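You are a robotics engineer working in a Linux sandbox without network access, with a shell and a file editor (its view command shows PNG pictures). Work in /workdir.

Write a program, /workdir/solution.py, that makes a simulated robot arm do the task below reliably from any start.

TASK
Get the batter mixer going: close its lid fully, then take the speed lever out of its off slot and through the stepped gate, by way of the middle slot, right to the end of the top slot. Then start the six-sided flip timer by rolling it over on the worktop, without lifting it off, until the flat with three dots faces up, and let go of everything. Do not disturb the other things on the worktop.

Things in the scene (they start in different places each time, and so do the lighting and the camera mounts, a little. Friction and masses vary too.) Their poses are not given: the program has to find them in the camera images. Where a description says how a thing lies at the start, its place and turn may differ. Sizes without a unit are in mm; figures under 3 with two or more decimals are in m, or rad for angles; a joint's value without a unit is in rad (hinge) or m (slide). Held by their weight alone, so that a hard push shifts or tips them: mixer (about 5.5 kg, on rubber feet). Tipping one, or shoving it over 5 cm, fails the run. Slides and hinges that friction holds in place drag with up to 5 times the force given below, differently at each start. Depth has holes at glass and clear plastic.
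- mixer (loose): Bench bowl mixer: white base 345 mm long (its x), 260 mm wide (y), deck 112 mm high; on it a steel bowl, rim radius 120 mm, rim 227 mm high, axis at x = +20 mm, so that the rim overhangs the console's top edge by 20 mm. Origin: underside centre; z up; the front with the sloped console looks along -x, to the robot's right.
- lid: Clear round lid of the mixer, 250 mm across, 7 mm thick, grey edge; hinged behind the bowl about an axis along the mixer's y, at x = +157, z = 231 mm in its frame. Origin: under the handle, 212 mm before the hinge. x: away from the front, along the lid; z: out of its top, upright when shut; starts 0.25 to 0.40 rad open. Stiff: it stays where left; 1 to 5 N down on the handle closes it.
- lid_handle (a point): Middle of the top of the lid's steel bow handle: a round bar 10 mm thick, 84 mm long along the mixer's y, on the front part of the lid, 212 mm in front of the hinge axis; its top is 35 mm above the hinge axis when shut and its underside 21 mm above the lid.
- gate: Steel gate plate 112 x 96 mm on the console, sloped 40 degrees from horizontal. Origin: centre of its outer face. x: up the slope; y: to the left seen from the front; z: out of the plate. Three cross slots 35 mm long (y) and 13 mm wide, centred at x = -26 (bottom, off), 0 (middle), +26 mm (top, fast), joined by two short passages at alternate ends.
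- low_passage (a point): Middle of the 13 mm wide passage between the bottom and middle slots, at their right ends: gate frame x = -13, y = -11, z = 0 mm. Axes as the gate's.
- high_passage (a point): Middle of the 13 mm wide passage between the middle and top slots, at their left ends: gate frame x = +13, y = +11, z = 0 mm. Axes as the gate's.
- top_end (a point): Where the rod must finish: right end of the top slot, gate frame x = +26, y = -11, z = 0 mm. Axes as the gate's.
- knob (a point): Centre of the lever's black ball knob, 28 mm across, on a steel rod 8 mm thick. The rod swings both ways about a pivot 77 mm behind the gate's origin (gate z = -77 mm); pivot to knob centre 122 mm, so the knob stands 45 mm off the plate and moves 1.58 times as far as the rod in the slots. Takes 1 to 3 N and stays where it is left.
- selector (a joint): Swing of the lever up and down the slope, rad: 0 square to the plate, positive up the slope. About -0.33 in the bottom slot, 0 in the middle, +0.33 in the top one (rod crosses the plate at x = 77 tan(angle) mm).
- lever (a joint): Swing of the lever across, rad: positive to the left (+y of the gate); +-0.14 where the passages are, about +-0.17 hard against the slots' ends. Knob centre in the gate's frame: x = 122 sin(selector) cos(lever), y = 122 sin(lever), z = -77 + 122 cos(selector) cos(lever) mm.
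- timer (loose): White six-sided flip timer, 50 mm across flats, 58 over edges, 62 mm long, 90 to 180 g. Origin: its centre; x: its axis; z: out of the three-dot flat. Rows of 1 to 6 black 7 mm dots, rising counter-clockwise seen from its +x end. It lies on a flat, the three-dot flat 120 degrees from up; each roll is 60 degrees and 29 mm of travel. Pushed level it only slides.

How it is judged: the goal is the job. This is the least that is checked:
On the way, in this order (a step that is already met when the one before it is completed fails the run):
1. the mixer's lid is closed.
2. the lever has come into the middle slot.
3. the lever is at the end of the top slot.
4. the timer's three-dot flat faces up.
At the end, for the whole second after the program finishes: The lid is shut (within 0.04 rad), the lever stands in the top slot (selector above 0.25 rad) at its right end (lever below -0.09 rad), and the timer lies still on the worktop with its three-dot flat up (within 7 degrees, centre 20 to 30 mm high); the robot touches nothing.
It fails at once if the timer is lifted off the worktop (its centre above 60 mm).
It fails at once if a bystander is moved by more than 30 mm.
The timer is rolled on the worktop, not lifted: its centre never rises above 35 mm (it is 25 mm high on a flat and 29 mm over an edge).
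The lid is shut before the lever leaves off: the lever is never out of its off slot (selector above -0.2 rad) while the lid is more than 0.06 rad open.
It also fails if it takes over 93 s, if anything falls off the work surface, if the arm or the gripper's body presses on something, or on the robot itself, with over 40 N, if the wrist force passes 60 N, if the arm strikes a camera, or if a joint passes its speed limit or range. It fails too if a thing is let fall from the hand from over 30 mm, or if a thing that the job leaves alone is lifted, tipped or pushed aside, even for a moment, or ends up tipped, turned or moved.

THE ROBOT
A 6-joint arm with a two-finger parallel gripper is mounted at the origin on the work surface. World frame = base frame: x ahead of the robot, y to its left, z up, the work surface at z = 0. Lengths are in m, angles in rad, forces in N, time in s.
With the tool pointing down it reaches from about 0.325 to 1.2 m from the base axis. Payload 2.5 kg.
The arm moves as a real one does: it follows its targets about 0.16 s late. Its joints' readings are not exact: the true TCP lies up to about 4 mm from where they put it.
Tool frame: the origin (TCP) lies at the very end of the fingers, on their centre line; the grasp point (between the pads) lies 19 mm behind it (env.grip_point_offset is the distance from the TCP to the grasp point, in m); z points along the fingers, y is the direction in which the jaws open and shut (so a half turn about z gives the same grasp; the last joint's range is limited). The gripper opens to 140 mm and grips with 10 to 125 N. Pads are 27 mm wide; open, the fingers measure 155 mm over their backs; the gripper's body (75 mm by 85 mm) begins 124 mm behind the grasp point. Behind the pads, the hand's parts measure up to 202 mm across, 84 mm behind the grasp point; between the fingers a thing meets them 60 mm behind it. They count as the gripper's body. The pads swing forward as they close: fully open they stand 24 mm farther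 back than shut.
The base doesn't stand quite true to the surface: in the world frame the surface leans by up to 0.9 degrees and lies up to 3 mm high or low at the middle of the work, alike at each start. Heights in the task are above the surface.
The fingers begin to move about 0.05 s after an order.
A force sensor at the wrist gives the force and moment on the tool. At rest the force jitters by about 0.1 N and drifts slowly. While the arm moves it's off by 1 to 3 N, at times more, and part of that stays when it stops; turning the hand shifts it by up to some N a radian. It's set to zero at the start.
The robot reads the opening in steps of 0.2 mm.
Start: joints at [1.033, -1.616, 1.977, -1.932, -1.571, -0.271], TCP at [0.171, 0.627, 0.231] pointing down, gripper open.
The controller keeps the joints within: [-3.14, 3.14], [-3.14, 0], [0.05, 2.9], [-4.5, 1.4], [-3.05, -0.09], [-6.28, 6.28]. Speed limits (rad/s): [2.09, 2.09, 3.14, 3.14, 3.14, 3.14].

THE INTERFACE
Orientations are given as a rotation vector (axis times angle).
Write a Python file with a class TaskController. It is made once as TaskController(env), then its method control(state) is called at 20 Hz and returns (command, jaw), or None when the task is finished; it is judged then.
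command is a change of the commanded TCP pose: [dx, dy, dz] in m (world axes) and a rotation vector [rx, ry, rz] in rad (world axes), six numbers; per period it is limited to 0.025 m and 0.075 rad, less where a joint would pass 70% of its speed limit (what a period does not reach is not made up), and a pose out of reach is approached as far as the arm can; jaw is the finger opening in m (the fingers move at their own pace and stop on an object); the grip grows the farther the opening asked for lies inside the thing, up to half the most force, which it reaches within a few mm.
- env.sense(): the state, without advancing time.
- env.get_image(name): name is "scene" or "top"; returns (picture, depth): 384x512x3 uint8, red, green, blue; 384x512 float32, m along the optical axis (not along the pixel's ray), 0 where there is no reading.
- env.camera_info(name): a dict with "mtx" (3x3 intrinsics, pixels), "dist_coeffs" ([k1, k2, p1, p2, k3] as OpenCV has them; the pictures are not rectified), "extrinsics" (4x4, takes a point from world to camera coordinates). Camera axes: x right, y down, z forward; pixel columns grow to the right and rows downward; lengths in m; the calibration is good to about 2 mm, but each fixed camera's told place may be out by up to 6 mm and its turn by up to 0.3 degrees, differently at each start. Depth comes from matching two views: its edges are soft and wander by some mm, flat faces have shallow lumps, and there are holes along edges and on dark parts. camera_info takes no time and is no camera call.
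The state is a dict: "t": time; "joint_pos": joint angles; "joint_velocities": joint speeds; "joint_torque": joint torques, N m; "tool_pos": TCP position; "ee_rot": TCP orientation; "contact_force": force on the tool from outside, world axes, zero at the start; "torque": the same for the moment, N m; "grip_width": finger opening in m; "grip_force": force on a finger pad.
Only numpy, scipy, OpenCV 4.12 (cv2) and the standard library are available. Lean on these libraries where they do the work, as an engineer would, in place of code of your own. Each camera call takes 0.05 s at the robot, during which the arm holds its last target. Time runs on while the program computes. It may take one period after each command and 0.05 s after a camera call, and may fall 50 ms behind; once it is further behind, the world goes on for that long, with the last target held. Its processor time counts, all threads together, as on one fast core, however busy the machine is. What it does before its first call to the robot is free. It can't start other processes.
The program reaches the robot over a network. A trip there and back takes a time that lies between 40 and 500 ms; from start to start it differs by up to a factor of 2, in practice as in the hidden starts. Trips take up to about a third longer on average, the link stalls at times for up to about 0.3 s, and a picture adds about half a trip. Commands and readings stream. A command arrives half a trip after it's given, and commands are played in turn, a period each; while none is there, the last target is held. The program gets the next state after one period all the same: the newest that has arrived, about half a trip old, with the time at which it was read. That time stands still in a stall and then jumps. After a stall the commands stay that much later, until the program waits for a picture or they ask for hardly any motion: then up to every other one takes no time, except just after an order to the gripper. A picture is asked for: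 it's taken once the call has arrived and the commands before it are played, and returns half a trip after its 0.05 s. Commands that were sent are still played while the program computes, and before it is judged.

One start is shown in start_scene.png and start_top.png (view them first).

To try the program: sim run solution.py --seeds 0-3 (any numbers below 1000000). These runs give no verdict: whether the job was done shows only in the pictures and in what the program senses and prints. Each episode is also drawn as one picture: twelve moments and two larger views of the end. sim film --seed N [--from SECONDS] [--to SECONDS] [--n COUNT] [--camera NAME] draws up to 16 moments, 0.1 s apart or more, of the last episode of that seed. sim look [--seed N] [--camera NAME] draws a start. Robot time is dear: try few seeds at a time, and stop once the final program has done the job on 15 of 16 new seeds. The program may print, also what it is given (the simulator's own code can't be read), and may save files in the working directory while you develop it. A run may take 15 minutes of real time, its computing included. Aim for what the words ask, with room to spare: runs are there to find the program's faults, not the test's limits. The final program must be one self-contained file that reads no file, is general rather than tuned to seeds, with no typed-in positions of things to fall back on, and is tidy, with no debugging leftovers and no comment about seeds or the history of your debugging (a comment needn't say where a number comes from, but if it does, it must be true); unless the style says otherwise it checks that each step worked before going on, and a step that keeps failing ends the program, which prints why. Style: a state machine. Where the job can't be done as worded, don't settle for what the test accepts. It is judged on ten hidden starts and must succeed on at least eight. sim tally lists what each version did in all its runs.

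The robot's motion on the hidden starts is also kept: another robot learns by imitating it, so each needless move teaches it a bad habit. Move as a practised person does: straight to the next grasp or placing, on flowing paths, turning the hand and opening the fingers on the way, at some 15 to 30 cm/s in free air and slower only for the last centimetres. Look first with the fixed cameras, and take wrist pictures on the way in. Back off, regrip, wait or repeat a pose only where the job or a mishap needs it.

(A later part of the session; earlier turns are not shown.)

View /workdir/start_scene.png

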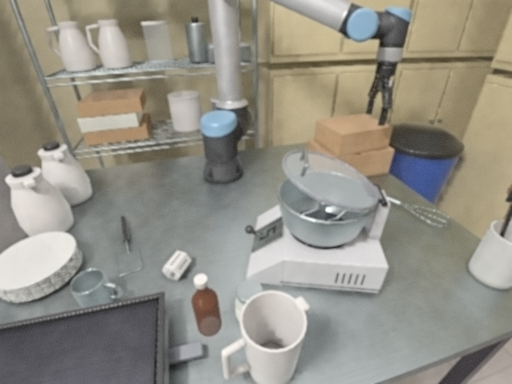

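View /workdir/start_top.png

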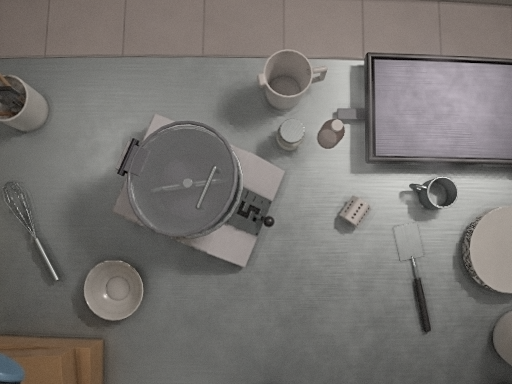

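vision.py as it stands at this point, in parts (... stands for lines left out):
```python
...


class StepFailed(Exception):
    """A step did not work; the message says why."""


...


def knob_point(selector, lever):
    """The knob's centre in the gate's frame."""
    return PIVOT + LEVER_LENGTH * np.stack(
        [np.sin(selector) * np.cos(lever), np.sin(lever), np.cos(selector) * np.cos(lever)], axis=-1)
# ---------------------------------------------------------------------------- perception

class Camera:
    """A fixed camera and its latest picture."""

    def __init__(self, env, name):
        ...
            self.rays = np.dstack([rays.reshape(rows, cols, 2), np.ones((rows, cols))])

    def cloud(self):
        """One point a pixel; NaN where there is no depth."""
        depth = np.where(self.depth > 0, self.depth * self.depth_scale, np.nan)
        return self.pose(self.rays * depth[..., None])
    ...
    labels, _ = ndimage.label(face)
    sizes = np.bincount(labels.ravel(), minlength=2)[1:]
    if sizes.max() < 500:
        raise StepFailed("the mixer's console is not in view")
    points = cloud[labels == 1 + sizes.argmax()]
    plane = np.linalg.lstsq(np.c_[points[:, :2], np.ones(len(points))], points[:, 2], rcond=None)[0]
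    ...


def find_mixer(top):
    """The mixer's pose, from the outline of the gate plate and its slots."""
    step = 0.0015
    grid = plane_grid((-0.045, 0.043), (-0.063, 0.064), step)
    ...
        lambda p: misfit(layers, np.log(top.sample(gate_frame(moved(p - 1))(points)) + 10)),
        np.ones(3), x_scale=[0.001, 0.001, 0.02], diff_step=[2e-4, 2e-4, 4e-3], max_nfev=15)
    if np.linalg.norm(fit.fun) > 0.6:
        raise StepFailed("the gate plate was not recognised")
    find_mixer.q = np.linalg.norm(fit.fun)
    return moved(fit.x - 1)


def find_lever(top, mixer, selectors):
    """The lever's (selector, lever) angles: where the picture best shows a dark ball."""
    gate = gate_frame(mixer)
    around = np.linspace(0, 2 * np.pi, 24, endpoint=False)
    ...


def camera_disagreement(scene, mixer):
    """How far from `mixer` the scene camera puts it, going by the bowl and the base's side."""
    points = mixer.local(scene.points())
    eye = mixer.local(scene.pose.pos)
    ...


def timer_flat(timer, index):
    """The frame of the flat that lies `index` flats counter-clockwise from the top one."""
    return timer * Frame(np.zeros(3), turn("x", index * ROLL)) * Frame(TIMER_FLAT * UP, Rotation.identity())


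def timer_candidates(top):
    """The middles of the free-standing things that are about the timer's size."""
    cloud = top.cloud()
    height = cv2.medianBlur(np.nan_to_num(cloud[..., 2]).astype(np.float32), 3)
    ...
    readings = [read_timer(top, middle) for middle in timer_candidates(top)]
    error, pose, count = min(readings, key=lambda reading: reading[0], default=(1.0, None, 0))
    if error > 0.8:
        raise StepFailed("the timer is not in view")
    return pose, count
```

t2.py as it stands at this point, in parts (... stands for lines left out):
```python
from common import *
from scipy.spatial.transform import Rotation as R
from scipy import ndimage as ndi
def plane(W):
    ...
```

```bash
cd /workdir; cat > solution.py <<'E'
"""Close a mixer's lid, take its speed lever through the gate, and roll a flip timer to three.

The controller is a state machine; see TaskController.  All planning is done in the bench
frame, which is the world frame levelled on the worktop.  Units are m, rad, N and s.
"""
import itertools
from collections import Counter, namedtuple
from enum import Enum, auto

import cv2
import numpy as np
from scipy import ndimage, optimize
from scipy.spatial.transform import Rotation

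cv2.setNumThreads(1)

PERIOD = 0.05
UP = np.array([0.0, 0.0, 1.0])

# The mixer, in its own frame.
MIXER_HALF_SIZE = np.array([0.1725, 0.130])
BOWL_AXIS = np.array([0.020, 0.0])
HINGE = np.array([0.157, 0.0, 0.231])
HANDLE_REACH, HANDLE_RISE, HANDLE_RADIUS = 0.212, 0.035, 0.005
LID_SHUT = 0.04
GATE_ORIGIN = np.array([-0.126, 0.0, 0.075])
GATE_SLOPE = np.radians(40)

# The lever, in the gate's frame.
PIVOT = np.array([0.0, 0.0, -0.077])
LEVER_LENGTH, KNOB_RADIUS = 0.122, 0.014
SLOT_ANGLE, PASSAGE_ANGLE, END_ANGLE = 0.326, 0.143, 0.17
GATE_ROUTE = np.array([                     # (selector, lever) at the corners of the way
    (-SLOT_ANGLE, END_ANGLE), (-SLOT_ANGLE, -PASSAGE_ANGLE), (0.0, -PASSAGE_ANGLE),
    (0.0, PASSAGE_ANGLE), (SLOT_ANGLE, PASSAGE_ANGLE), (SLOT_ANGLE, -PASSAGE_ANGLE)])

# The timer.
TIMER_LENGTH, TIMER_FLAT, TIMER_EDGE = 0.062, 0.025, 0.0289
DOT_PITCH, DOT_RADIUS = 0.0098, 0.0035
WANTED_DOTS = 3
ROLL = np.pi / 3

# How the hand works them.
PRESS_JAW = 0.020
KNOB_OPEN, KNOB_GRIP, KNOB_DEPTH = 0.048, 0.025, 0.017      # depth: TCP beyond the centre
TIMER_OPEN, TIMER_LOOSE, TIMER_GRIP, TIMER_DEPTH = 0.078, 0.072, 0.059, 0.011
KNOB_LEAN = np.radians(25)                  # keeps the hand off the bowl in the top slot
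ROLL_PRESS = 0.0007                         # the target lies this far below the worktop
ARM_STIFFNESS = 12e3
FREE_SPEED, NEAR_SPEED, LID_SPEED, LEVER_SPEED, CREEP_SPEED = 0.28, 0.12, 0.08, 0.045, 0.012
ROLL_SPEED = 0.65
TURN_LENGTH = 0.28                          # a radian of turn counts as this much path
GOOD_CLEARANCE = 0.018
BUMP_FORCE = 25.0
MAX_FAILURES = 3


class StepFailed(Exception):
    """A step did not work; the message says why."""


# ---------------------------------------------------------------------------------- geometry

def turn(axis, angle):
    return Rotation.from_euler(axis, angle)


class Frame:
    """A rigid pose.  Calling it takes local points to the parent frame."""

    def __init__(self, pos, rot):
        self.pos, self.rot = np.array(pos, float), rot

    def __call__(self, points):
        return self.pos + np.asarray(points) @ self.rot.as_matrix().T

    def __mul__(self, other):
        return Frame(self(other.pos), self.rot * other.rot)

    def local(self, points):
        return (points - self.pos) @ self.rot.as_matrix()

    def axis(self, index):
        return self.rot.as_matrix()[:, index]

    def moved(self, shift):
        return Frame(self.pos + shift, self.rot)

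    def backed(self, distance):
        """A tool pose drawn back along its fingers."""
        return self.moved(-distance * self.axis(2))


def flat_frame(x, y, yaw, z=0.0):
    return Frame([x, y, z], turn("z", yaw))


def gate_frame(mixer):
    return mixer * Frame(GATE_ORIGIN, turn("y", -GATE_SLOPE))


def knob_point(selector, lever):
    """The knob's centre in the gate's frame."""
    rod = [np.sin(selector) * np.cos(lever), np.sin(lever), np.cos(selector) * np.cos(lever)]
    return PIVOT + LEVER_LENGTH * np.stack(rod, axis=-1)


def handle_point(opening):
    """The top of the lid's handle in the mixer's frame."""
    bar = turn("y", opening).apply([-HANDLE_REACH, 0.0, HANDLE_RISE - HANDLE_RADIUS])
    return HINGE + bar + HANDLE_RADIUS * UP


def timer_flat(timer, index):
    """The frame of the flat that lies `index` flats counter-clockwise from the top one."""
    return timer * Frame(np.zeros(3), turn("x", index * ROLL)) * flat_frame(0, 0, 0, TIMER_FLAT)


def rolled_centre(angle):
    """How the timer's centre has moved when it has tipped by `angle` over its edge, along x."""
    return np.array([TIMER_EDGE * (0.5 + np.sin(angle - ROLL / 2)), 0.0,
                     TIMER_EDGE * (np.cos(angle - ROLL / 2) - np.cos(ROLL / 2))])


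def hand_turn(base, lean):
    """The tool pointing down, its jaws along base's y, the wrist leaning towards base's x.

    Of the two equal grasps this is the one whose jaw axis points away from the robot.
    """
    half_turn = turn("z", np.pi if base.axis(1)[0] < 0 else 0.0)
    return base.rot * turn("y", lean + np.pi) * half_turn


def hand_holding(centre, rot, depth):
    return Frame(centre + depth * rot.apply(UP), rot)


def hand_on_knob(mixer, selector, lever, off_lean, tilt=None):
    """The hand swings across with the rod, so that the ball does not grind between the pads."""
    gate = gate_frame(mixer)
    lean = np.interp(selector, [-SLOT_ANGLE, SLOT_ANGLE], [off_lean, KNOB_LEAN])
    swing_axis = (gate.rot * turn("y", selector)).apply([-1.0, 0.0, 0.0])
    swing = Rotation.from_rotvec(swing_axis * (lever if tilt is None else tilt))
    centre = gate(knob_point(selector, lever))
    return hand_holding(centre, swing * hand_turn(mixer, -lean), KNOB_DEPTH)


def hand_on_timer(lane, lean, angle=0.0, slide=(0.0, 0.0, 0.0)):
    """The hand holding the timer's ends, `angle` into a roll along the lane's x.

    `slide` is a sidestep on the worktop, which is made during the first half of the roll.
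    """
    share = np.sin(min(angle / ROLL, 0.5) * np.pi) ** 2
    centre = lane(rolled_centre(angle) + share * np.array(slide))
    return hand_holding(centre, hand_turn(lane, lean + angle), TIMER_DEPTH)


# -------------------------------------------------------------------------------- perception

class Camera:
    """A fixed camera and its latest picture."""

    def __init__(self, env, name):
        info = env.camera_info(name)
        self.env, self.name = env, name
        self.mtx, self.dist = np.array(info["mtx"]), np.array(info["dist_coeffs"])
        to_world = np.linalg.inv(info["extrinsics"])
        self.pose = Frame(to_world[:3, 3], Rotation.from_matrix(to_world[:3, :3]))
        self.depth_scale = 1.0
        self.rays = self.shade = self.depth = None

    def snap(self):
        picture, self.depth = self.env.get_image(self.name)
        self.shade = np.log(cv2.cvtColor(picture, cv2.COLOR_RGB2GRAY).astype(np.float32) + 10)
        if self.rays is None:
            rows, cols = self.depth.shape
            pixels = np.dstack(np.meshgrid(np.arange(cols), np.arange(rows))).astype(np.float32)
            rays = cv2.undistortPoints(pixels.reshape(-1, 1, 2), self.mtx, self.dist)
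            self.rays = np.dstack([rays.reshape(rows, cols, 2), np.ones((rows, cols))])

    def cloud(self):
        """One point a pixel; NaN where there is no depth."""
        depth = np.where(self.depth > 0, self.depth * self.depth_scale, np.nan)
        return self.pose(self.rays * depth[..., None])

    def points(self):
        return self.cloud()[self.depth > 0]

    def pixels(self, points):
        local = self.pose.local(points).reshape(-1, 3)
        pixels = cv2.projectPoints(local, np.zeros(3), np.zeros(3), self.mtx, self.dist)[0]
        return pixels.reshape(*points.shape[:-1], 2)

    def sample(self, points):
        """The shades (log grey levels) in which the camera sees these points."""
        rows_and_cols = np.moveaxis(self.pixels(points), -1, 0)[::-1]
        return ndimage.map_coordinates(self.shade, rows_and_cols, order=1, mode="nearest")

    def worktop(self):
        """The worktop's normal and a point in its middle, as this camera sees them."""
        points = self.points()[::7]
        points = points[(abs(points[:, 2]) < 0.03) & (np.hypot(*points[:, :2].T) < 1.0)]
        terms = np.c_[points[:, :2], np.ones(len(points))]
        inliers = np.ones(len(points), bool)
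        for band in (0.015, 0.010, 0.007, 0.006):
            plane = np.linalg.lstsq(terms[inliers], points[inliers, 2], rcond=None)[0]
            inliers = abs(terms @ plane - points[:, 2]) < band
        normal = np.array([-plane[0], -plane[1], 1.0])
        return normal / np.linalg.norm(normal), points[inliers].mean(axis=0)


def level_cameras(top, scene):
    """Find the bench frame, and put both cameras into it, each levelled on the worktop."""
    planes = [camera.worktop() for camera in (top, scene)]
    normal = sum(n for n, _ in planes) / 2
    middle = sum(p for _, p in planes) / 2
    heights = [p[2] - (middle - p)[:2] @ n[:2] / n[2] for n, p in planes]
    middle[2] = 0.15 * heights[0] + 0.4 * heights[1]        # the rest of the weight is on z = 0
    bench = Frame(UP * (middle @ normal), Rotation.from_rotvec(np.cross(UP, normal)))
    for camera, (n, p) in zip((top, scene), planes):
        seen_height = (camera.pose.pos - p) @ n
        pos = bench.local(camera.pose.pos)
        pos[2] = (pos[2] + seen_height) / 2
        camera.depth_scale = pos[2] / seen_height
        camera.pose = Frame(pos, Rotation.from_rotvec(np.cross(n, UP)) * camera.pose.rot)
    return bench


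def plane_grid(x_range, y_range, step):
    x, y = np.meshgrid(np.arange(*x_range, step), np.arange(*y_range, step), indexing="ij")
    return np.dstack([x, y, np.zeros_like(x)])


def soft(distance):
    """1 inside an outline and 0 outside, blurred about as the top camera blurs it."""
    return 0.5 - 0.5 * np.tanh(distance / 0.0013)


def box_distance(points, x, y, half_x, half_y):
    return np.maximum(abs(points[..., 0] - x) - half_x, abs(points[..., 1] - y) - half_y)


def misfit(layers, shades):
    """What is left of the shades after mixing the layers to suit them; its norm is 0 to 1."""
    mix = np.linalg.lstsq(layers, shades, rcond=None)[0]
    return (layers @ mix - shades) / (np.linalg.norm(shades - shades.mean()) + 1e-6)


def refine_pose(pose, errors):
    """Slide and turn a pose on the worktop to where errors(pose) is least."""
    units = np.array([0.001, 0.001, 0.03])

    def adjusted(p):
        return pose * flat_frame(*(p - 1) * units)

    fit = optimize.least_squares(lambda p: errors(adjusted(p)), np.ones(3), diff_step=0.1,
                                 ftol=1e-3, max_nfev=10)
    return adjusted(fit.x), np.linalg.norm(fit.fun)


def find_console(top):
    """A rough pose under the gate, from the largest face that slopes as the console does."""
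    cloud = top.cloud()
    weight = cv2.GaussianBlur((top.depth > 0).astype(np.float32), (0, 0), 2)
    smooth = cv2.GaussianBlur(np.nan_to_num(cloud).astype(np.float32), (0, 0), 2)
    smooth /= np.maximum(weight, 1e-3)[..., None]
    normal = np.cross(np.gradient(smooth, axis=0), np.gradient(smooth, axis=1))
    slope = np.arctan2(np.hypot(normal[..., 0], normal[..., 1]), abs(normal[..., 2]))
    face = (abs(slope - GATE_SLOPE) < 0.25) & (abs(cloud[..., 2] - GATE_ORIGIN[2]) < 0.03)
    face = cv2.morphologyEx(face.astype(np.uint8), cv2.MORPH_OPEN, np.ones((7, 7)))
    labels, _ = ndimage.label(face)
    sizes = np.bincount(labels.ravel(), minlength=2)[1:]
    if sizes.max() < 500:
        raise StepFailed("the mixer's console is not in view")
    points = cloud[(labels > 0) & np.isin(labels, 1 + np.flatnonzero(sizes > sizes.max() / 2))]
    terms = np.c_[points[:, :2], np.ones(len(points))]
    plane = np.linalg.lstsq(terms, points[:, 2], rcond=None)[0]
    return flat_frame(*points.mean(axis=0)[:2], np.arctan2(plane[1], plane[0]))


def find_mixer(top):
    """The mixer's pose, from the outline of the gate plate and its slots."""
    step, to_mixer = 0.0015, flat_frame(-GATE_ORIGIN[0], 0.0, 0.0)
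    grid = plane_grid((-0.045, 0.043), (-0.063, 0.064), step)
    dark = grid - [0.0013, 0.0, 0.0]        # from above, the slots' lower walls show bright
    slots = [box_distance(dark, x, 0.0, 0.0060, 0.0175) for x in (-0.026, 0.0, 0.026)]
    slots += [box_distance(dark, x, 0.011 * np.sign(x), 0.013, 0.0065) for x in (-0.013, 0.013)]
    slots, plate = soft(np.min(slots, axis=0)), soft(abs(grid[..., 1]) - 0.048)
    layers = np.dstack([slots, plate, np.ones_like(plate), grid[..., :2]])

    pose = find_console(top)
    wide = plane_grid((-0.066, 0.064), (-0.093, 0.094), step)
    view = top.sample(gate_frame(pose * to_mixer)(wide))
    score = cv2.matchTemplate(view, -(slots + 0.6 * plate).astype(np.float32), cv2.TM_CCOEFF_NORMED)
    found = wide[np.unravel_index(score.argmax(), score.shape)] - grid[0, 0]
    pose = pose * flat_frame(found[0] * np.cos(GATE_SLOPE), found[1], 0.0)

    # Leave out what the rod and the knob hide.
    gate = gate_frame(pose * to_mixer)
    knob = knob_point(*find_lever(top, pose * to_mixer))
    lever = gate(PIVOT + np.linspace(0.65, 1.0, 6)[:, None] * (knob - PIVOT))
    gaps = top.pixels(gate(grid))[:, :, None] - top.pixels(lever)
    seen = (np.linalg.norm(gaps, axis=-1) > np.linspace(4, 8, 6)).all(axis=-1)
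    pose, error = refine_pose(
        pose, lambda p: misfit(layers[seen], top.sample(gate_frame(p * to_mixer)(grid[seen]))))
    if error > 0.7:
        raise StepFailed("the gate plate was not recognised")
    return pose * to_mixer


def find_lever(top, mixer):
    """The lever's (selector, lever) angles: where the picture best shows a dark ball."""
    gate = gate_frame(mixer)
    around = np.linspace(0, 2 * np.pi, 20, endpoint=False)
    ring = np.c_[np.cos(around), np.sin(around), np.zeros_like(around)]

    def search(selectors, levers):
        angles = np.array(list(itertools.product(selectors, levers)))
        centres = gate(knob_point(*angles.T))[:, None]
        inside = top.sample(centres + ring * (KNOB_RADIUS - 0.0025))
        outside = top.sample(centres + ring * (KNOB_RADIUS + 0.0025))
        score = np.clip(outside - inside, -0.3, 0.5).mean(axis=1) - inside.std(axis=1)
        return angles[score > score.max() - 0.01].mean(axis=0)

    selector, lever = search(np.arange(-0.36, 0.37, 0.02), np.arange(-0.18, 0.19, 0.02))
    fine = np.arange(-0.024, 0.025, 0.004)
    return search(selector + fine, lever + fine)


def find_lid_opening(top, mixer):
    """How far the lid is open, from the points that lie on its handle's arc."""
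    points = mixer.local(top.points()) - HINGE
    radius = np.hypot(points[:, 0], points[:, 2]) - np.hypot(HANDLE_REACH, HANDLE_RISE)
    angles = np.arctan2(points[:, 2], -points[:, 0]) - np.arctan2(HANDLE_RISE, HANDLE_REACH)
    on_arc = (abs(points[:, 1]) < 0.035) & (abs(radius) < 0.012) & (angles > -0.06) & (angles < 0.8)
    if on_arc.sum() < 20:
        raise StepFailed("the lid's handle is not in view")
    return np.median(angles[on_arc])


def camera_disagreement(scene, mixer):
    """How far from `mixer` the scene camera puts it, going by the bowl and the base's side."""
    points, eye = mixer.local(scene.points()), mixer.local(scene.pose.pos)
    outward, to_eye = points[:, :2] - BOWL_AXIS, eye[:2] - BOWL_AXIS
    radius = np.hypot(*outward.T)
    facing = outward @ to_eye > 0.45 * radius * np.linalg.norm(to_eye)
    bowl = points[facing & (abs(radius - 0.114) < 0.025) & (abs(points[:, 2] - 0.185) < 0.025)]
    side = points - [0.0, np.sign(eye[1]) * MIXER_HALF_SIZE[1], 0.06]
    side = side[(abs(side) < [0.10, 0.025, 0.03]).all(axis=1)]
    if min(len(bowl), len(side)) < 200:
        return np.zeros(3)
    across = np.median(side[:, 1])

    def off_cone(p):
        radii = np.hypot(*(bowl[:, :2] - BOWL_AXIS - [p[0], across]).T)
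        return radii - p[1] - p[2] * (bowl[:, 2] - 0.185)

    fit = optimize.least_squares(off_cone, [0.0, 0.114, 0.2], loss="soft_l1", f_scale=0.002)
    return mixer.rot.apply([fit.x[0], across, 0.0])


def dot_row(points, count):
    """1 on the dots of a flat that has `count` of them (taken round 1 to 6), 0 beside them."""
    count = (count - 1) % 6 + 1
    along = (np.arange(count) - (count - 1) / 2) * DOT_PITCH
    return soft(np.hypot(points[:, :1] - along, points[:, 1:2]).min(axis=1) - DOT_RADIUS)


def standardised(values):
    values = values - values.mean(axis=-1, keepdims=True)
    return values / (np.linalg.norm(values, axis=-1, keepdims=True) + 1e-6)


def timer_candidates(top):
    """The middles of the free-standing things that are about the timer's size."""
    cloud = top.cloud()
    height = cv2.medianBlur(np.nan_to_num(cloud[..., 2]).astype(np.float32), 3)
    labels, _ = ndimage.label(height > 1.2 * TIMER_FLAT)
    for index, window in enumerate(ndimage.find_objects(labels), 1):
        points = cloud[window][(labels[window] == index) & (top.depth[window] > 0)]
        if len(points) < 100:
            continue
        middle, sides, _ = cv2.minAreaRect(points[:, :2].astype(np.float32))
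        tall = np.percentile(points[:, 2], 85)
        if 0.025 < min(sides) and max(sides) < 0.085 and abs(tall - 2 * TIMER_FLAT) < 0.012:
            yield np.array([*middle, TIMER_FLAT])


def read_timer(top, middle):
    """Fit rows of dots to the upper three flats of a thing.  Returns (misfit, pose, count).

    The pose has z up, and x such that the counts rise counter-clockwise about it.
    """
    indices, origin = (-1, 0, 1), flat_frame(0, 0, 0)

    def upper_flats(points):
        return np.array([timer_flat(origin, index)(points) for index in indices])

    # Search over turn, place and count, looking only where dots may be and beside them.
    spots = np.array([(i * DOT_PITCH / 2, y, 0.0) for i in range(-5, 6) for y in (-0.008, 0, 0.008)])
    rows = standardised(np.array([[dot_row(spots, n + i) for i in indices] for n in range(1, 7)]))
    yaws = np.radians(np.arange(0, 360, 5))
    shifts = plane_grid((-0.009, 0.0091), (-0.009, 0.0091), 0.0015).reshape(-1, 3)
    flats = upper_flats(spots)
    pixels = top.pixels(np.array([middle + flats @ turn("z", yaw).as_matrix().T for yaw in yaws]))
    pixels = pixels.reshape(-1, 2) + (top.pixels(middle + shifts) - top.pixels(middle))[:, None]
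    shades = cv2.remap(top.shade, pixels.astype(np.float32), None, cv2.INTER_LINEAR)
    shades = standardised(shades.reshape(len(shifts), len(yaws), *rows.shape[1:]))
    score = -np.tensordot(shades, rows, axes=([2, 3], [1, 2]))
    shift, yaw, count = np.unravel_index(score.argmax(), score.shape)
    count = int(count) + 1

    grid = plane_grid((-0.028, 0.0281), (-0.008, 0.0081), 0.002).reshape(-1, 3)
    layers = [np.c_[dot_row(grid, count + i), np.ones(len(grid)), grid[:, :2]] for i in indices]
    flats = upper_flats(grid)
    pose, error = refine_pose(
        Frame(middle + shifts[shift], turn("z", yaws[yaw])),
        lambda p: np.concatenate(list(map(misfit, layers, top.sample(p(flats))))))
    return error / np.sqrt(3), pose, count


def find_timer(top):
    """The timer's pose, and the number of dots on top."""
    readings = [read_timer(top, middle) for middle in timer_candidates(top)]
    error, pose, count = min(readings, key=lambda reading: reading[0], default=(1.0, None, 0))
    if error > 0.7:
        raise StepFailed("the timer is not in view")
    return pose, count


def find_thin_things(top, lane):
    """Points (in the lane's frame) on the outlines of things too thin to show in depth."""
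    grid = plane_grid((0.0, 0.140), (-0.110, 0.111), 0.002) - TIMER_FLAT * UP
    view = top.sample(lane(grid))
    bar = np.zeros((17, 17), np.float32)
    bar[8] = 1.0
    lines = np.zeros_like(view)
    for angle in np.radians(np.arange(0, 180, 10)):
        kernel = cv2.warpAffine(bar, cv2.getRotationMatrix2D((8, 8), np.degrees(angle), 1), bar.shape)
        along = cv2.filter2D(view, -1, kernel / kernel.sum())
        across = 2 * np.array([np.cos(angle), np.sin(angle)])
        sides = [ndimage.shift(along, sign * across, order=1, mode="nearest") for sign in (1, -1)]
        darker = np.minimum(*sides) - along
        grain = cv2.blur(np.maximum(darker, 0), (21, 21))
        lines = np.maximum(lines, darker - 2 * grain)
    beyond_timer = (grid[..., 0] > 0.052) | (abs(grid[..., 1]) > 0.052)
    return grid[(lines > 0.035) & beyond_timer]


# ---------------------------------------------------------------------------------- planning

Waypoint = namedtuple("Waypoint", "pose jaw speed")         # speed: on the way to it


def rounded_path(nodes, speeds, blend, metric):
    """Dense points along a polyline with rounded corners, and the speed limit at each."""
    share = np.linspace(0, 1, 17)[1:, None]
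    points, limits = [nodes[:1]], [speeds[:1]]
    for i in range(1, len(nodes)):
        start, corner = points[-1][-1], nodes[i]
        if i + 1 == len(nodes):
            points.append(start + share * (corner - start))
            limits.append(np.full(len(share), speeds[i - 1]))
            break
        before, after = (
            corner + leg * min(blend / (np.linalg.norm(leg[:metric]) + 1e-9), 0.5)
            for leg in (nodes[i - 1] - corner, nodes[i + 1] - corner))
        points.append(start + share * (before - start))
        points.append((1 - share) ** 2 * before + 2 * share * (1 - share) * corner + share ** 2 * after)
        limits += [np.full(len(share), speeds[i - 1]), np.linspace(speeds[i - 1], speeds[i], len(share))]
    points, limits = np.vstack(points), np.concatenate(limits)
    distinct = np.r_[True, np.linalg.norm(np.diff(points[:, :metric], axis=0), axis=1) > 1e-7]
    return points[distinct], limits[distinct]


def trajectory(nodes, speeds, accel, blend=np.inf, metric=None, end_speed=0.0):
    """One point a period along the rounded polyline.  Its first `metric` columns are lengths."""
    points, limits = rounded_path(np.array(nodes, float), np.array(speeds, float), blend, metric)
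    if len(points) < 3:
        return points[-1:]
    steps = np.diff(points[:, :metric], axis=0)
    lengths = np.linalg.norm(steps, axis=1)
    bends = np.linalg.norm(np.diff(steps / lengths[:, None], axis=0), axis=1)
    curvature = 2 * bends / (lengths[1:] + lengths[:-1])
    speed = np.r_[0.0, np.minimum(limits[1:-1], np.sqrt(accel / (curvature + 1e-9))), end_speed]
    gain = 2 * accel * np.r_[0.0, np.cumsum(lengths)]
    speed = np.sqrt((speed ** 2 + abs(gain[:, None] - gain)).min(axis=1))
    times = np.r_[0.0, np.cumsum(2 * lengths / (speed[1:] + speed[:-1]))]
    ticks = np.linspace(0, times[-1], int(times[-1] / PERIOD) + 2)[1:]
    distance = CubicHermiteSpline(times, gain, 2 * accel * speed)(ticks)
    return np.array([np.interp(distance, gain, column) for column in points.T]).T


def hand_trajectory(start, jaw, waypoints, end_speed=0.0):
    """(pose, jaw) for each period of a flowing move by way of the waypoints."""
    def row(pose, opening):
        return np.r_[pose.pos, TURN_LENGTH * (pose.rot * start.rot.inv()).as_rotvec(), opening]

    nodes = [row(start, jaw)] + [row(point.pose, point.jaw) for point in waypoints]
    rows = trajectory(nodes, [point.speed for point in waypoints], 0.6, metric=6, end_speed=end_speed)
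    return [(Frame(r[:3], Rotation.from_rotvec(r[3:6] / TURN_LENGTH) * start.rot), r[6]) for r in rows]


def hand_spheres(pose, jaw):
    """Rows of (x, y, z, radius) that cover the fingers, the gripper and the wrist."""
    half = jaw / 2
    knuckle = max(half + 0.021, 0.054)
    finger = [(half, 0.020, 0.013), (half + 0.002, 0.045, 0.013), (half + 0.010, 0.068, 0.014),
              (knuckle, 0.090, 0.015), (knuckle, 0.115, 0.015), (0.054, 0.140, 0.016),
              (0.052, 0.168, 0.017), (0.025, 0.120, 0.020)]
    local = np.array([(0.0, side * y, -back, r) for y, back, r in finger for side in (-1, 1)]
                     + [(0.0, 0.0, -back, 0.048) for back in (0.18, 0.22, 0.26, 0.30)]
                     + [(0.0, 0.0, -0.36, 0.07)])
    spheres = np.c_[pose(local[:, :3]), local[:, 3]]
    wrist = spheres[-1, :3]
    heading = np.arctan2(wrist[1], wrist[0]) - np.arcsin(min(0.174 / np.hypot(*wrist[:2]), 1.0))
    sideways = np.array([-np.sin(heading), np.cos(heading), 0.0])
    inward = np.cross(pose.axis(2), sideways)
    inward *= -np.sign(inward @ wrist) / np.linalg.norm(inward)
    housings = [np.r_[wrist + 0.12 * inward - d * sideways, 0.065] for d in (0.0, 0.07, 0.14)]
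    return np.vstack([spheres, housings])


class Clutter:
    """The things on the worktop, as columns under the points seen on them."""

    CELL = 0.004
    CORNER, SHAPE = np.array([0.1, -0.9]), (230, 350)
    LEVELS = np.arange(0.015, 0.30, 0.012)

    def __init__(self, solid, on_glass):
        # Of a glass bottle only the cap shows; the body below it is wider.
        disc = cv2.getStructuringElement(cv2.MORPH_ELLIPSE, (7, 7))
        heights = np.maximum(self.heights(solid), cv2.dilate(self.heights(on_glass), disc) - 0.025)
        free = [(heights < level - 0.006).astype(np.uint8) for level in self.LEVELS]
        self.room = self.CELL * np.dstack([cv2.distanceTransform(f, cv2.DIST_L2, 5) for f in free])

    def cells(self, points):
        cells = ((points[:, :2] - self.CORNER) / self.CELL).astype(int)
        return tuple(np.clip(cells, 0, np.subtract(self.SHAPE, 1)).T)

    def heights(self, points):
        inside = (points[:, :2] > self.CORNER) & (points[:, :2] < self.CORNER + self.CELL * np.array(self.SHAPE))
        points = points[inside.all(axis=1)]
        heights = np.zeros(self.SHAPE, np.float32)
        np.maximum.at(heights, self.cells(points), points[:, 2].astype(np.float32))
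        return heights

    def clearance(self, spheres):
        """The least gap between the spheres and the clutter, up to GOOD_CLEARANCE."""
        above = np.maximum(spheres[:, 2:3] - self.LEVELS, 0)
        gaps = np.hypot(self.room[self.cells(spheres)], above).min(axis=1) - spheres[:, 3]
        return min(gaps.min(), GOOD_CLEARANCE)

    def hand_clearance(self, poses_and_jaws):
        return self.clearance(np.vstack([hand_spheres(*item) for item in poses_and_jaws]))


def map_clutter(top, scene, mixer, timer):
    """Two maps of all but the timer: one with the mixer and one without it."""
    cloud = top.cloud()
    raised = cv2.medianBlur(np.nan_to_num(cloud[..., 2]).astype(np.float32), 3) > 0.015
    raised &= top.depth > 0
    glass = cv2.morphologyEx((top.depth == 0).astype(np.uint8), cv2.MORPH_OPEN, np.ones((5, 5)))
    glass = cv2.dilate(glass, np.ones((7, 7))) > 0
    smooth = cv2.morphologyEx(scene.depth, cv2.MORPH_GRADIENT, np.ones((3, 3))) < 0.02
    side_view = scene.cloud()[smooth & (scene.depth > 0)]
    points = np.vstack([cloud[raised], side_view])
    on_glass = np.r_[glass[raised], np.zeros(len(side_view), bool)] & (points[:, 2] > 0.12)

    on_timer = (abs(timer.local(points)) < [0.046, 0.046, 0.04]).all(axis=1)
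    on_robot = (np.hypot(*points[:, :2].T) < 0.22) | (points[:, 2] > 0.36)
    things = (points[:, 2] > 0.015) & ~on_timer & ~on_robot
    others = things & (abs(mixer.local(points)[:, :2]) > MIXER_HALF_SIZE + [0.035, 0.015]).any(axis=1)
    return (Clutter(points[things], points[others & on_glass]),
            Clutter(points[others], points[others & on_glass]))


def clearest(options, clearance):
    """The first option with good clearance, or else the one with the most."""
    best, most = None, -np.inf
    for option in options:
        gap = clearance(option)
        if gap > most + 0.001:
            best, most = option, gap
        if gap >= GOOD_CLEARANCE:
            break
    return best, most


def route_from(angles):
    """The corners of the way through the gate from the lever's present angles."""
    starts, legs = GATE_ROUTE[:-1], np.diff(GATE_ROUTE, axis=0)
    share = np.clip(((angles - starts) * legs).sum(axis=1) / (legs ** 2).sum(axis=1), 0, 1)
    nearest = starts + share[:, None] * legs
    leg = np.linalg.norm(nearest - angles, axis=1).argmin()
    start = (nearest[leg, 0], angles[1]) if leg % 2 == 0 else angles
    return np.vstack([start, GATE_ROUTE[leg + 1:]])


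def plan_lever(clutter, mixer, route):
    """The hand's lean in the off slot: more upright if something stands before the mixer."""
    def clearance(lean):
        poses = [hand_on_knob(mixer, *corner, lean) for corner in route]
        way_in = [(poses[0].backed(distance), KNOB_OPEN) for distance in (0.0, 0.03, 0.06)]
        return clutter.hand_clearance(way_in + [(pose, KNOB_GRIP) for pose in poses])

    return clearest(KNOB_LEAN - np.radians([0, 8, 16, 24]), clearance)


def plan_rolls(clutter, thin_things, lane, rolls):
    """The hand's lean at the start of each roll, and a sidestep if the lane is too tight."""
    angles = np.linspace(0, ROLL, 7)
    body = np.array([(x, y, 0.0) for x in (-0.016, 0.016) for y in (-0.02, 0.0, 0.02)])

    def clearance(option):
        lean, slide = option
        first = hand_on_timer(lane, lean)
        hands = [(first.backed(distance), TIMER_OPEN) for distance in (0.0, 0.025, 0.05)]
        hands += [(hand_on_timer(lane, lean, a, slide), TIMER_LENGTH) for a in angles]
        places = [slide + rolled_centre(ROLL) * (n + 1) for n in range(rolls)]
        for place in places[:-1]:
            there = lane * flat_frame(*place[:2], 0.0)
            hands += [(hand_on_timer(there, lean + a), TIMER_LOOSE) for a in angles]
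            hands += [(hand_on_timer(there, lean, a), TIMER_LENGTH) for a in angles]
        hands += [(hands[-1][0].backed(distance), TIMER_OPEN) for distance in (0.0, 0.03, 0.06)]
        timer = np.c_[lane(places[-1] + body), np.full(len(body), 0.013)]
        gaps = [clutter.hand_clearance(hands), clutter.clearance(timer)]
        for place in places:
            footprint = box_distance(thin_things, *place[:2], TIMER_EDGE / 2, TIMER_LENGTH / 2)
            gaps.append(footprint.min(initial=1.0) + 0.008)
        return min(gaps)

    leans = np.radians([-30, -40, -20, -50, -10])
    slides = [np.array([x, y, 0.0]) for x in (0, -0.015, -0.03) for y in (0, -0.015, 0.015, -0.03, 0.03)]
    options = sorted(itertools.product(leans, slides),
                     key=lambda option: np.linalg.norm(option[1]) + 0.04 * abs(option[0] + ROLL / 2))
    return clearest(options, clearance)


# -------------------------------------------------------------------------------- controller

class State(Enum):
    LOOK = auto()
    CLOSE_LID = auto()
    GRIP_KNOB = auto()
    SHIFT_LEVER = auto()
    REACH_TIMER = auto()
    ROLL_TIMER = auto()
    REGRIP_TIMER = auto()
    WITHDRAW = auto()
    BACK_OFF = auto()
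    DONE = auto()


class TaskController:
    """The state machine.

    LOOK -> CLOSE_LID -> GRIP_KNOB -> SHIFT_LEVER -> REACH_TIMER -> ROLL_TIMER
    (-> REGRIP_TIMER -> ROLL_TIMER) -> WITHDRAW -> LOOK -> DONE

    Each state is a generator that yields one (tool pose, jaw) a period and returns the next
    state.  A state that fails leads to BACK_OFF and a new LOOK, which picks up the job at
    the first step that is not done.
    """

    def __init__(self, env):
        self.top, self.scene = Camera(env, "top"), Camera(env, "scene")
        self.handlers = {
            State.LOOK: self.look, State.CLOSE_LID: self.close_lid,
            State.GRIP_KNOB: self.grip_knob, State.SHIFT_LEVER: self.shift_lever,
            State.REACH_TIMER: self.reach_timer, State.ROLL_TIMER: self.roll_timer,
            State.REGRIP_TIMER: self.regrip_timer, State.WITHDRAW: self.withdraw,
            State.BACK_OFF: self.back_off}
        self.state, self.action = State.LOOK, self.look()
        self.failures, self.visits = Counter(), Counter()
        self.reading, self.fresh = None, True
        self.bench = self.target = self.jaw = None
        self.felt = np.zeros(3)             # from where things are seen to where they are felt
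        self.clutter = self.bystanders = None
        self.mixer = self.lid_opening = self.route = self.off_lean = self.knob_tilt = None
        self.lane = self.rolls_left = self.roll_lean = self.slide = None
        self.rest_force = np.zeros(3)

    def control(self, state):
        self.fresh = self.reading is None or state["t"] > self.reading["t"]
        self.reading = state
        while self.state is not State.DONE:
            try:
                return self.command(*next(self.action))
            except StopIteration as finished:
                self.enter(finished.value)
            except StepFailed as failure:
                self.enter(self.after_failure(failure))
        return None

    def enter(self, state):
        self.state = state
        self.action = None if state is State.DONE else self.handlers[state]()

    def after_failure(self, failure):
        self.failures[self.state] += 1
        print(f"{self.state.name} failed: {failure}")
        if self.failures[self.state] >= MAX_FAILURES:
            print(f"Giving up: {self.state.name} keeps failing.")
            return State.DONE
        return State.BACK_OFF if self.visits else State.LOOK

    def command(self, pose, jaw):
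        shift = pose.pos - self.target.pos
        twist = (pose.rot * self.target.rot.inv()).as_rotvec()
        self.target, self.jaw = pose, jaw
        return np.r_[self.bench.rot.apply(shift), self.bench.rot.apply(twist)], float(jaw)

    # ------------------------------------------------------------------ senses and basic moves

    @property
    def tool(self):
        rot = self.bench.rot.inv() * Rotation.from_rotvec(self.reading["ee_rot"])
        return Frame(self.bench.local(self.reading["tool_pos"]), rot)

    @property
    def force(self):
        return self.bench.rot.inv().apply(self.reading["contact_force"]) - self.rest_force

    @property
    def width(self):
        return self.reading["grip_width"]

    def zero_force(self):
        self.rest_force = self.rest_force + self.force

    def hold_until(self, done, failure, jaw=None, patience=2.0):
        deadline = self.reading["t"] + patience
        while not done():
            if self.reading["t"] > deadline:
                raise StepFailed(failure)
            yield self.target, self.jaw if jaw is None else jaw

    def arrived(self, within=0.001):
        tool = self.tool
        return (np.linalg.norm(tool.pos - self.target.pos) < within
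                and (tool.rot * self.target.rot.inv()).magnitude() < 0.012)

    def glide(self, waypoints):
        """A move through free air, which stops if the hand bumps into something."""
        start = self.target.pos
        for pose, jaw in hand_trajectory(self.target, self.jaw, waypoints):
            left_start = np.linalg.norm(self.tool.pos - start) > 0.008
            if left_start and np.linalg.norm(self.force) > BUMP_FORCE:
                raise StepFailed("the hand bumped into something")
            yield pose, jaw

    def creep_to_stop(self, direction, drag, reach):
        """Feel for a hard stop.  The target never gets far ahead, which bounds the force."""
        start, lead = self.target.pos, 0.0028 + drag / ARM_STIFFNESS
        deadline = self.reading["t"] + 5.0
        while -self.force @ direction < drag + 4.0 or not self.arrived(lead + 0.002):
            if (self.tool.pos - start) @ direction > reach or self.reading["t"] > deadline:
                raise StepFailed("no stop was felt where there should be one")
            room = lead - (self.target.pos - self.tool.pos) @ direction
            yield self.target.moved(direction * np.clip(room, 0, CREEP_SPEED * PERIOD)), self.jaw

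    def let_go(self, opening):
        self.jaw = opening
        yield from self.hold_until(lambda: self.reading["grip_force"] < 3, "the fingers did not open")

    # ---------------------------------------------------------------------------------- states

    def look(self):
        """Find everything, and go on with the first step that is not done."""
        yield from ()
        self.top.snap()
        if self.bench is None:
            self.scene.snap()
            self.bench = level_cameras(self.top, self.scene)
            self.target, self.jaw = self.tool, self.width
        mixer = find_mixer(self.top)
        timer, dots = find_timer(self.top)
        self.lid_opening = find_lid_opening(self.top, mixer)
        angles = find_lever(self.top, mixer)

        if self.clutter is None:
            # Each camera is a few mm out; meet in the middle.
            half = camera_disagreement(self.scene, mixer) / 2
            self.top.pose, self.scene.pose = self.top.pose.moved(half), self.scene.pose.moved(-half)
            mixer, timer = mixer.moved(half), timer.moved(half)
            self.clutter, self.bystanders = map_clutter(self.top, self.scene, mixer, timer)

        self.mixer, self.route = mixer, route_from(angles)
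        lever_done = angles[0] > SLOT_ANGLE - 0.06 and angles[1] < -END_ANGLE + 0.05
        if not lever_done:
            self.off_lean, gap = plan_lever(self.bystanders, mixer, self.route)
            if gap < 0:
                raise StepFailed("there is no room for the hand at the lever")
        flats_away = (WANTED_DOTS - dots + 2) % 6 - 2
        self.rolls_left = abs(flats_away)
        if self.rolls_left:
            self.lane = timer * flat_frame(0.0, 0.0, np.sign(flats_away) * np.pi / 2)
            thin_things = find_thin_things(self.top, self.lane)
            (self.roll_lean, self.slide), gap = plan_rolls(self.clutter, thin_things, self.lane, self.rolls_left)
            if gap < 0:
                raise StepFailed("there is no room to roll the timer")

        if self.lid_opening > LID_SHUT:
            step = State.CLOSE_LID
        elif not lever_done:
            step = State.GRIP_KNOB
        elif self.rolls_left:
            step = State.REACH_TIMER
        else:
            print("Done: the lid is shut, the lever is at the end of the top slot, three dots are up.")
            return State.DONE
        self.visits[step] += 1
        if self.visits[step] > MAX_FAILURES:
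            print(f"Giving up: {step.name} is still not done after {MAX_FAILURES} tries.")
            return State.DONE
        return step

    def close_lid(self):
        """Press the handle down along its arc with the fingertips until the lid meets the rim."""
        rot = hand_turn(self.mixer, 0.0)

        def over_handle(opening):
            return Frame(self.mixer(handle_point(opening)) + self.felt, rot)

        first = over_handle(max(self.lid_opening, 0.05))
        cruise = first.pos[2] + 0.055
        rise = Frame([*self.target.pos[:2], cruise], self.target.rot)
        waypoints = [Waypoint(rise, self.jaw, FREE_SPEED),
                     Waypoint(first.moved(0.055 * UP), PRESS_JAW, FREE_SPEED),
                     Waypoint(first.moved(0.010 * UP), PRESS_JAW, FREE_SPEED)]
        waypoints += [Waypoint(over_handle(opening), PRESS_JAW, LID_SPEED)
                      for opening in np.linspace(max(self.lid_opening, 0.05), 0.02, 4)]
        shut, drags = over_handle(0.0).pos[2], [0.0]
        for step in hand_trajectory(self.target, self.jaw, waypoints, CREEP_SPEED):
            if np.linalg.norm(self.force) > BUMP_FORCE + 15:
                raise StepFailed("the lid will not go down")
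            if self.tool.pos[2] < first.pos[2] - 0.005:
                drags.append(self.force[2])
            yield step
        yield from self.creep_to_stop(-UP, np.percentile(drags, 75), 0.018)

        height = self.tool.pos[2] - shut
        if height > LID_SHUT * HANDLE_REACH:
            raise StepFailed("the lid stopped before it was shut")
        self.felt = self.felt + height * UP
        return State.GRIP_KNOB

    def grip_knob(self):
        """Take the knob, and note which pad meets it first: that places the gate sideways."""
        mixer = self.mixer.moved(self.felt)
        grasp = hand_on_knob(mixer, *self.route[0], self.off_lean)
        above = grasp.backed(0.05)
        level = mixer(handle_point(0.0))[2] + 0.025
        waypoints = [Waypoint(Frame([*above.pos[:2], level - 0.02], grasp.rot), KNOB_OPEN, FREE_SPEED),
                     Waypoint(above, KNOB_OPEN, FREE_SPEED), Waypoint(grasp, KNOB_OPEN, NEAR_SPEED)]
        if self.target.pos[2] < level:
            lift = Frame([*self.target.pos[:2], level], self.target.rot)
            waypoints.insert(0, Waypoint(lift, self.jaw, FREE_SPEED))
        yield from self.glide(waypoints)
        yield from self.hold_until(lambda: self.arrived(0.0004), "the hand did not reach the knob")

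        self.zero_force()
        across, free_width, offset = mixer.axis(1), self.width, None
        deadline = self.reading["t"] + 3.0
        while self.reading["grip_force"] < 10 and self.reading["t"] < deadline:
            push = self.force @ across
            if offset is None and abs(push) > 0.7:
                offset = np.sign(push) * max((free_width + self.width) / 4 - KNOB_RADIUS, 0.0)
            free_width = self.width
            yield self.target, max(min(self.jaw, max(self.jaw - 0.002, self.width - 0.007)), KNOB_GRIP)
        if self.reading["grip_force"] < 10 or abs(self.width - 2 * KNOB_RADIUS) > 0.004:
            raise StepFailed("the knob is not between the pads")

        offset = offset or 0.0
        self.felt = self.felt + offset * across
        self.knob_tilt = offset / LEVER_LENGTH
        self.route[0, 1] -= self.knob_tilt
        return State.SHIFT_LEVER

    def shift_lever(self):
        """Lead the knob through the gate, giving way to side loads, and on to the end stop."""
        mixer = self.mixer.moved(self.felt)
        across = mixer.axis(1)
        path = trajectory(self.route * LEVER_LENGTH, [LEVER_SPEED] * (len(self.route) - 1),
                          accel=0.12, blend=0.009, end_speed=CREEP_SPEED / 2) / LEVER_LENGTH
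        give, drags, last = np.zeros(3), [0.0], self.tool.pos
        for selector, lever in path:
            if self.fresh:
                travel, last = self.tool.pos - last, self.tool.pos
                travel /= np.linalg.norm(travel) + 1e-4
                drag = -self.force @ travel
                side_load = self.force + drag * travel
                excess = side_load * max(1 - 3.0 / (np.linalg.norm(side_load) + 1e-6), 0.0)
                give += 2e-4 * PERIOD * excess
                if abs(travel @ across) > 0.85:
                    drags.append(drag)
            if np.linalg.norm(self.force) > BUMP_FORCE + 5:
                raise StepFailed("the lever is jammed in the gate")
            if self.reading["grip_force"] < 4:
                raise StepFailed("the knob slipped out of the fingers")
            pose = hand_on_knob(mixer, selector, lever, self.off_lean, lever + self.knob_tilt)
            yield pose.moved(give), KNOB_GRIP
        yield from self.creep_to_stop(-across, np.percentile(drags, 75), 0.012)
        yield from self.let_go(KNOB_OPEN)
        return State.REACH_TIMER if self.rolls_left else State.WITHDRAW

    def reach_timer(self):
        """Go to the timer's ends by the lowest way that clears the clutter."""
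        self.lane = self.lane.moved(self.felt)
        grasp = hand_on_timer(self.lane, self.roll_lean)
        clear, near = self.target.backed(0.04), grasp.backed(0.05)

        def way(height):
            way_out = Waypoint(self.target.backed(max(height - self.target.pos[2], 0.04)), self.jaw, FREE_SPEED)
            way_in = [Waypoint(near, TIMER_OPEN, FREE_SPEED), Waypoint(grasp, TIMER_OPEN, NEAR_SPEED)]
            if height > near.pos[2]:
                way_in.insert(0, Waypoint(Frame([*near.pos[:2], height], near.rot), TIMER_OPEN, FREE_SPEED))
            return [way_out] + way_in

        def clearance(waypoints):
            steps = hand_trajectory(self.target, self.jaw, waypoints)[::3]
            return self.clutter.hand_clearance(
                [(pose, jaw) for pose, jaw in steps
                 if min(np.linalg.norm(pose.pos - end.pos) for end in (self.target, grasp)) > 0.045])

        waypoints, gap = clearest(map(way, (0.0, 0.12, 0.16, 0.20, 0.25)), clearance)
        if gap < 0:
            raise StepFailed("there is no clear way to the timer")
        yield from self.glide(waypoints)
        return State.ROLL_TIMER

    def roll_timer(self):
        """Grip the timer's ends and tip it over one edge, pressing it lightly on the worktop.

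        The grasp is a few mm off the timer's axis, so the height that keeps the edge on the
        worktop is not quite the planned one.  A Kalman filter learns the difference as
        level + along * sin(angle) + up * (1 - cos(angle)) from where the hand really goes.
        """
        yield from self.hold_until(self.arrived, "the hand did not reach the timer")
        self.zero_force()
        while self.jaw > TIMER_GRIP:
            yield self.target, max(self.jaw - 0.004, TIMER_GRIP)
        yield from self.hold_until(lambda: self.reading["grip_force"] > 20, "the timer is not between the pads")
        if abs(self.width - TIMER_LENGTH) > 0.004:
            raise StepFailed("the timer is not held by its ends")

        def terms(angle):
            return np.array([1.0, np.sin(angle), 1 - np.cos(angle)])

        offsets, spread, correction = np.zeros(3), np.diag([0.0004, 0.003, 0.002]) ** 2, 0.0
        path = trajectory([[0.0], [ROLL]], [ROLL_SPEED], accel=1.2)[:, 0]
        for angle in path:
            if self.fresh:
                wrist = self.lane.rot.inv().apply(-self.tool.axis(2))
                reached = np.arctan2(wrist[0], wrist[2]) - self.roll_lean
                height = self.lane.local(self.tool.backed(TIMER_DEPTH).pos)[2] - rolled_centre(reached)[2]
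                if self.force[2] < 2.0:     # too light to be sure of contact: feel lower
                    height -= 0.0004
                row = terms(reached)
                spread[0, 0] += 0.00005 ** 2
                gain = spread @ row / (row @ spread @ row + 0.0002 ** 2)
                offsets += gain * (height - row @ offsets)
                spread -= np.outer(gain, row @ spread)
            if np.linalg.norm(self.force) > BUMP_FORCE + 15:
                raise StepFailed("the timer will not roll")
            correction += np.clip(terms(angle) @ offsets - ROLL_PRESS - correction, -0.0004, 0.0004)
            yield hand_on_timer(self.lane, self.roll_lean, angle, self.slide).moved(correction * UP), TIMER_GRIP
        yield from self.hold_until(lambda: self.arrived(0.004), "the roll was not finished")
        if abs(self.width - TIMER_LENGTH) > 0.004:
            raise StepFailed("the timer slipped in the fingers")

        off_centre = offsets[1] * np.cos(ROLL) + offsets[2] * np.sin(ROLL)
        self.lane = self.lane * flat_frame(TIMER_EDGE + self.slide[0] + off_centre, self.slide[1], 0.0)
        self.slide = np.zeros(3)
        self.rolls_left -= 1
        yield from self.let_go(TIMER_LOOSE if self.rolls_left else TIMER_OPEN)
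        return State.REGRIP_TIMER if self.rolls_left else State.WITHDRAW

    def regrip_timer(self):
        """Swing the loosened hand back about the timer.  Two rolls in one sweep would lay the
        wrist down among the mixer and the crockery."""
        yield from self.glide([Waypoint(hand_on_timer(self.lane, self.roll_lean), TIMER_LOOSE, FREE_SPEED)])
        return State.ROLL_TIMER

    def withdraw(self):
        """Draw the hand back, which also clears the top camera's view."""
        yield from self.glide([Waypoint(self.target.backed(0.09), self.jaw, FREE_SPEED)])
        return State.LOOK

    def back_off(self):
        """After a mishap: let go, and rise to where the arm hides nothing from the top camera."""
        self.jaw = max(self.jaw, min(self.width + 0.014, TIMER_OPEN))
        until = self.reading["t"] + 0.8
        yield from self.hold_until(lambda: self.reading["t"] > until, "no readings arrive")
        if np.linalg.norm(self.force) < 8:
            self.target = self.tool
        clear = self.target.backed(0.06)
        high = Frame([*clear.pos[:2], max(clear.pos[2], 0.30)], clear.rot)
        drawn_in = 0.36 * high.pos[:2] / np.linalg.norm(high.pos[:2])
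        lookout = Frame([*drawn_in, high.pos[2]], hand_turn(self.mixer, 0.0))
        for step in hand_trajectory(self.target, self.jaw, [
                Waypoint(clear, self.jaw, NEAR_SPEED), Waypoint(high, self.jaw, FREE_SPEED),
                Waypoint(lookout, self.jaw, FREE_SPEED)]):
            yield step
        yield from self.hold_until(self.arrived, "the hand did not get clear")
        self.zero_force()
        return State.LOOK
E
sed -i 's/^from scipy.spatial.transform/from scipy.interpolate import CubicHermiteSpline\nfrom scipy.spatial.transform/' solution.py
cat > t7.py <<'E'
from common import D
import solution as S
from solution import *
import time,pickle
class Env:
    def __init__(s,d,k=0): s.d=d;s.k=k
    def camera_info(s,n): return s.d[n+'_info']
    def get_image(s,n): return s.d[n][s.k]
np.set_printoptions(precision=3,suppress=True,linewidth=220)
oc=S.clearest;G=[]
def cl(o,c):
    t=time.time();r=oc(o,c);G.append((round(r[1]*1e3),round(time.time()-t,2)));return r
S.clearest=cl
orp=S.refine_pose;Q=[]
def rp(*a):
    r=orp(*a);Q.append(r[1]);return r
S.refine_pose=rp
for i,d in enumerate(D):
    G.clear();Q.clear();t=time.time();c=TaskController(Env(d));c.control(d['st']);t=time.time()-t
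    if c.state is State.DONE: print(i,G,Q);continue
    c.target=hand_on_knob(c.mixer,SLOT_ANGLE,-END_ANGLE,c.off_lean);c.jaw=KNOB_OPEN
    g=[];c.glide=lambda w:(g.append(w) or iter(()))
    try: list(c.reach_timer())
    except StepFailed as e: print(e)
    print(i,'%.2fs'%t,'mix',c.mixer.pos[:2],'%.1f'%c.mixer.rot.as_rotvec(degrees=True)[2],find_lever(c.top,c.mixer),'lid %.2f'%c.lid_opening,'tim',c.lane.pos[:2],'%.1f'%(c.lane.rot.as_rotvec(degrees=True)[2]+90),c.rolls_left,np.array(Q),'lean',np.degrees([c.off_lean,c.roll_lean]).round(),c.slide[:2],G,g and round(g[0][1].pose.pos[2],2))
E
export OMP_NUM_THREADS=1 OPENBLAS_NUM_THREADS=1; python3 t7.py
```

```text
0 1.36s mix [0.58  0.284] 65.1 [-0.314  0.08 ] lid 0.37 tim [ 0.494 -0.138] 34.3 2 [0.282 0.778] lean [ 25. -30.] [0. 0.] [(18, 0.01), (18, 0.01), (18, 0.01)] 0.06
1 0.98s mix [0.635 0.272] 89.3 [-0.339  0.114] lid 0.29 tim [ 0.473 -0.137] 27.0 2 [0.25  0.736] lean [ 25. -30.] [0. 0.] [(18, 0.01), (18, 0.01), (18, 0.01)] 0.06
2 1.15s mix [0.536 0.187] 66.9 [-0.312  0.025] lid 0.33 tim [ 0.469 -0.203] -2.7 2 [0.334 0.729] lean [ 25. -30.] [0. 0.] [(18, 0.01), (18, 0.01), (18, 0.01)] 0.06
3 1.09s mix [0.66  0.207] 67.3 [-0.32   0.114] lid 0.33 tim [ 0.546 -0.095] 35.3 2 [0.239 0.81 ] lean [ 25. -30.] [ 0.    -0.015] [(18, 0.01), (18, 0.09), (18, 0.01)] 0.06
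4 0.91s mix [0.583 0.277] 80.6 [-0.331  0.073] lid 0.26 tim [ 0.543 -0.116] -10.9 2 [0.277 0.827] lean [ 25. -30.] [0. 0.] [(18, 0.01), (18, 0.01), (18, 0.01)] 0.06
5 1.15s mix [0.566 0.342] 74.3 [-0.33   0.051] lid 0.26 tim [ 0.482 -0.234] 5.8 2 [0.274 0.844] lean [ 25. -30.] [-0.015  0.   ] [(18, 0.01), (18, 0.13), (18, 0.01)] 0.06
6 0.93s mix [0.543 0.267] 82.4 [-0.318  0.092] lid 0.39 tim [ 0.478 -0.132] -34.7 2 [0.252 0.788] lean [ 25. -30.] [0. 0.] [(18, 0.01), (18, 0.01), (18, 0.01)] 0.06
7 1.10s mix [0.652 0.283] 70.3 [-0.321  0.009] lid 0.29 tim [ 0.504 -0.147] -16.5 2 [0.277 0.822] lean [ 25. -30.] [0. 0.] [(18, 0.01), (18, 0.02), (18, 0.01)] 0.06
8 1.23s mix [0.59  0.313] 89.4 [-0.324  0.06 ] lid 0.37 tim [ 0.511 -0.257] -24.8 2 [0.264 0.823] lean [ 25. -30.] [ 0.    -0.015] [(18, 0.01), (18, 0.08), (18, 0.01)] 0.06
9 1.33s mix [0.664 0.262] 89.2 [-0.314  0.116] lid 0.35 tim [ 0.574 -0.262] -10.7 2 [0.278 1.113 1.419 0.908] lean [ 25. -30.] [0. 0.] [(18, 0.01), (17, 0.03), (18, 0.05)] 0.2
10 1.17s mix [0.656 0.185] 61.2 [-0.342  0.088] lid 0.32 tim [ 0.549 -0.181] 23.5 2 [0.24  0.781] lean [ 25. -30.] [0. 0.] [(18, 0.01), (18, 0.02), (18, 0.01)] 0.06
11 1.45s mix [0.523 0.317] 72.7 [-0.302  0.004] lid 0.27 tim [ 0.51  -0.156] -22.5 2 [0.265 1.354 1.21  0.793] lean [ 25. -30.] [0. 0.] [(18, 0.01), (18, 0.02), (18, 0.01)] 0.06
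12 1.13s mix [0.622 0.208] 79.8 [-0.332  0.042] lid 0.38 tim [ 0.521 -0.168] 4.3 2 [0.302 0.784] lean [ 17. -30.] [0. 0.] [(18, 0.02), (18, 0.01), (18, 0.02)] 0.12
13 1.46s mix [0.584 0.25 ] 84.3 [-0.33   0.056] lid 0.32 tim [ 0.541 -0.205] -20.7 2 [0.274 1.356 1.565 0.756] lean [ 25. -30.] [0. 0.] [(18, 0.01), (18, 0.01), (18, 0.01)] 0.12
14 2.14s mix [0.634 0.335] 79.5 [-0.334  0.02 ] lid 0.33 tim [ 0.575 -0.223] 31.6 2 [0.252 0.753 1.57 ] lean [ 25. -20.] [-0.03 -0.03] [(18, 0.01), (15, 1.12), (17, 0.06)] 0.2
15 1.80s mix [0.63  0.316] 85.5 [-0.306  0.012] lid 0.28 tim [ 0.589 -0.213] -2.2 2 [0.316 0.721] lean [ 25. -10.] [-0.03  -0.015] [(18, 0.01), (18, 0.89), (18, 0.04)] 0.2
16 1.21s mix [0.603 0.263] 83.7 [-0.334  0.116] lid 0.36 tim [ 0.571 -0.248] -22.3 2 [0.242 0.8   1.213 1.472] lean [ 25. -30.] [-0.015  0.   ] [(18, 0.01), (18, 0.1), (18, 0.03)] 0.16
17 1.00s mix [0.595 0.187] 81.9 [-0.33   0.048] lid 0.34 tim [ 0.575 -0.158] 13.9 2 [0.303 0.768] lean [ 25. -30.] [-0.015 -0.015] [(18, 0.01), (18, 0.15), (18, 0.01)] 0.06
18 1.38s mix [0.589 0.283] 66.8 [-0.34  0.08] lid 0.36 tim [ 0.511 -0.227] -32.6 2 [0.25  0.769] lean [ 25. -30.] [-0.03  0.  ] [(18, 0.01), (18, 0.5), (18, 0.01)] 0.06
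19 2.11s mix [0.589 0.183] 78.9 [-0.309  0.014] lid 0.26 tim [ 0.566 -0.167] 11.5 2 [0.247 0.757] lean [ 25. -30.] [ 0.    -0.015] [(18, 0.01), (11, 1.11), (18, 0.01)] 0.06
```

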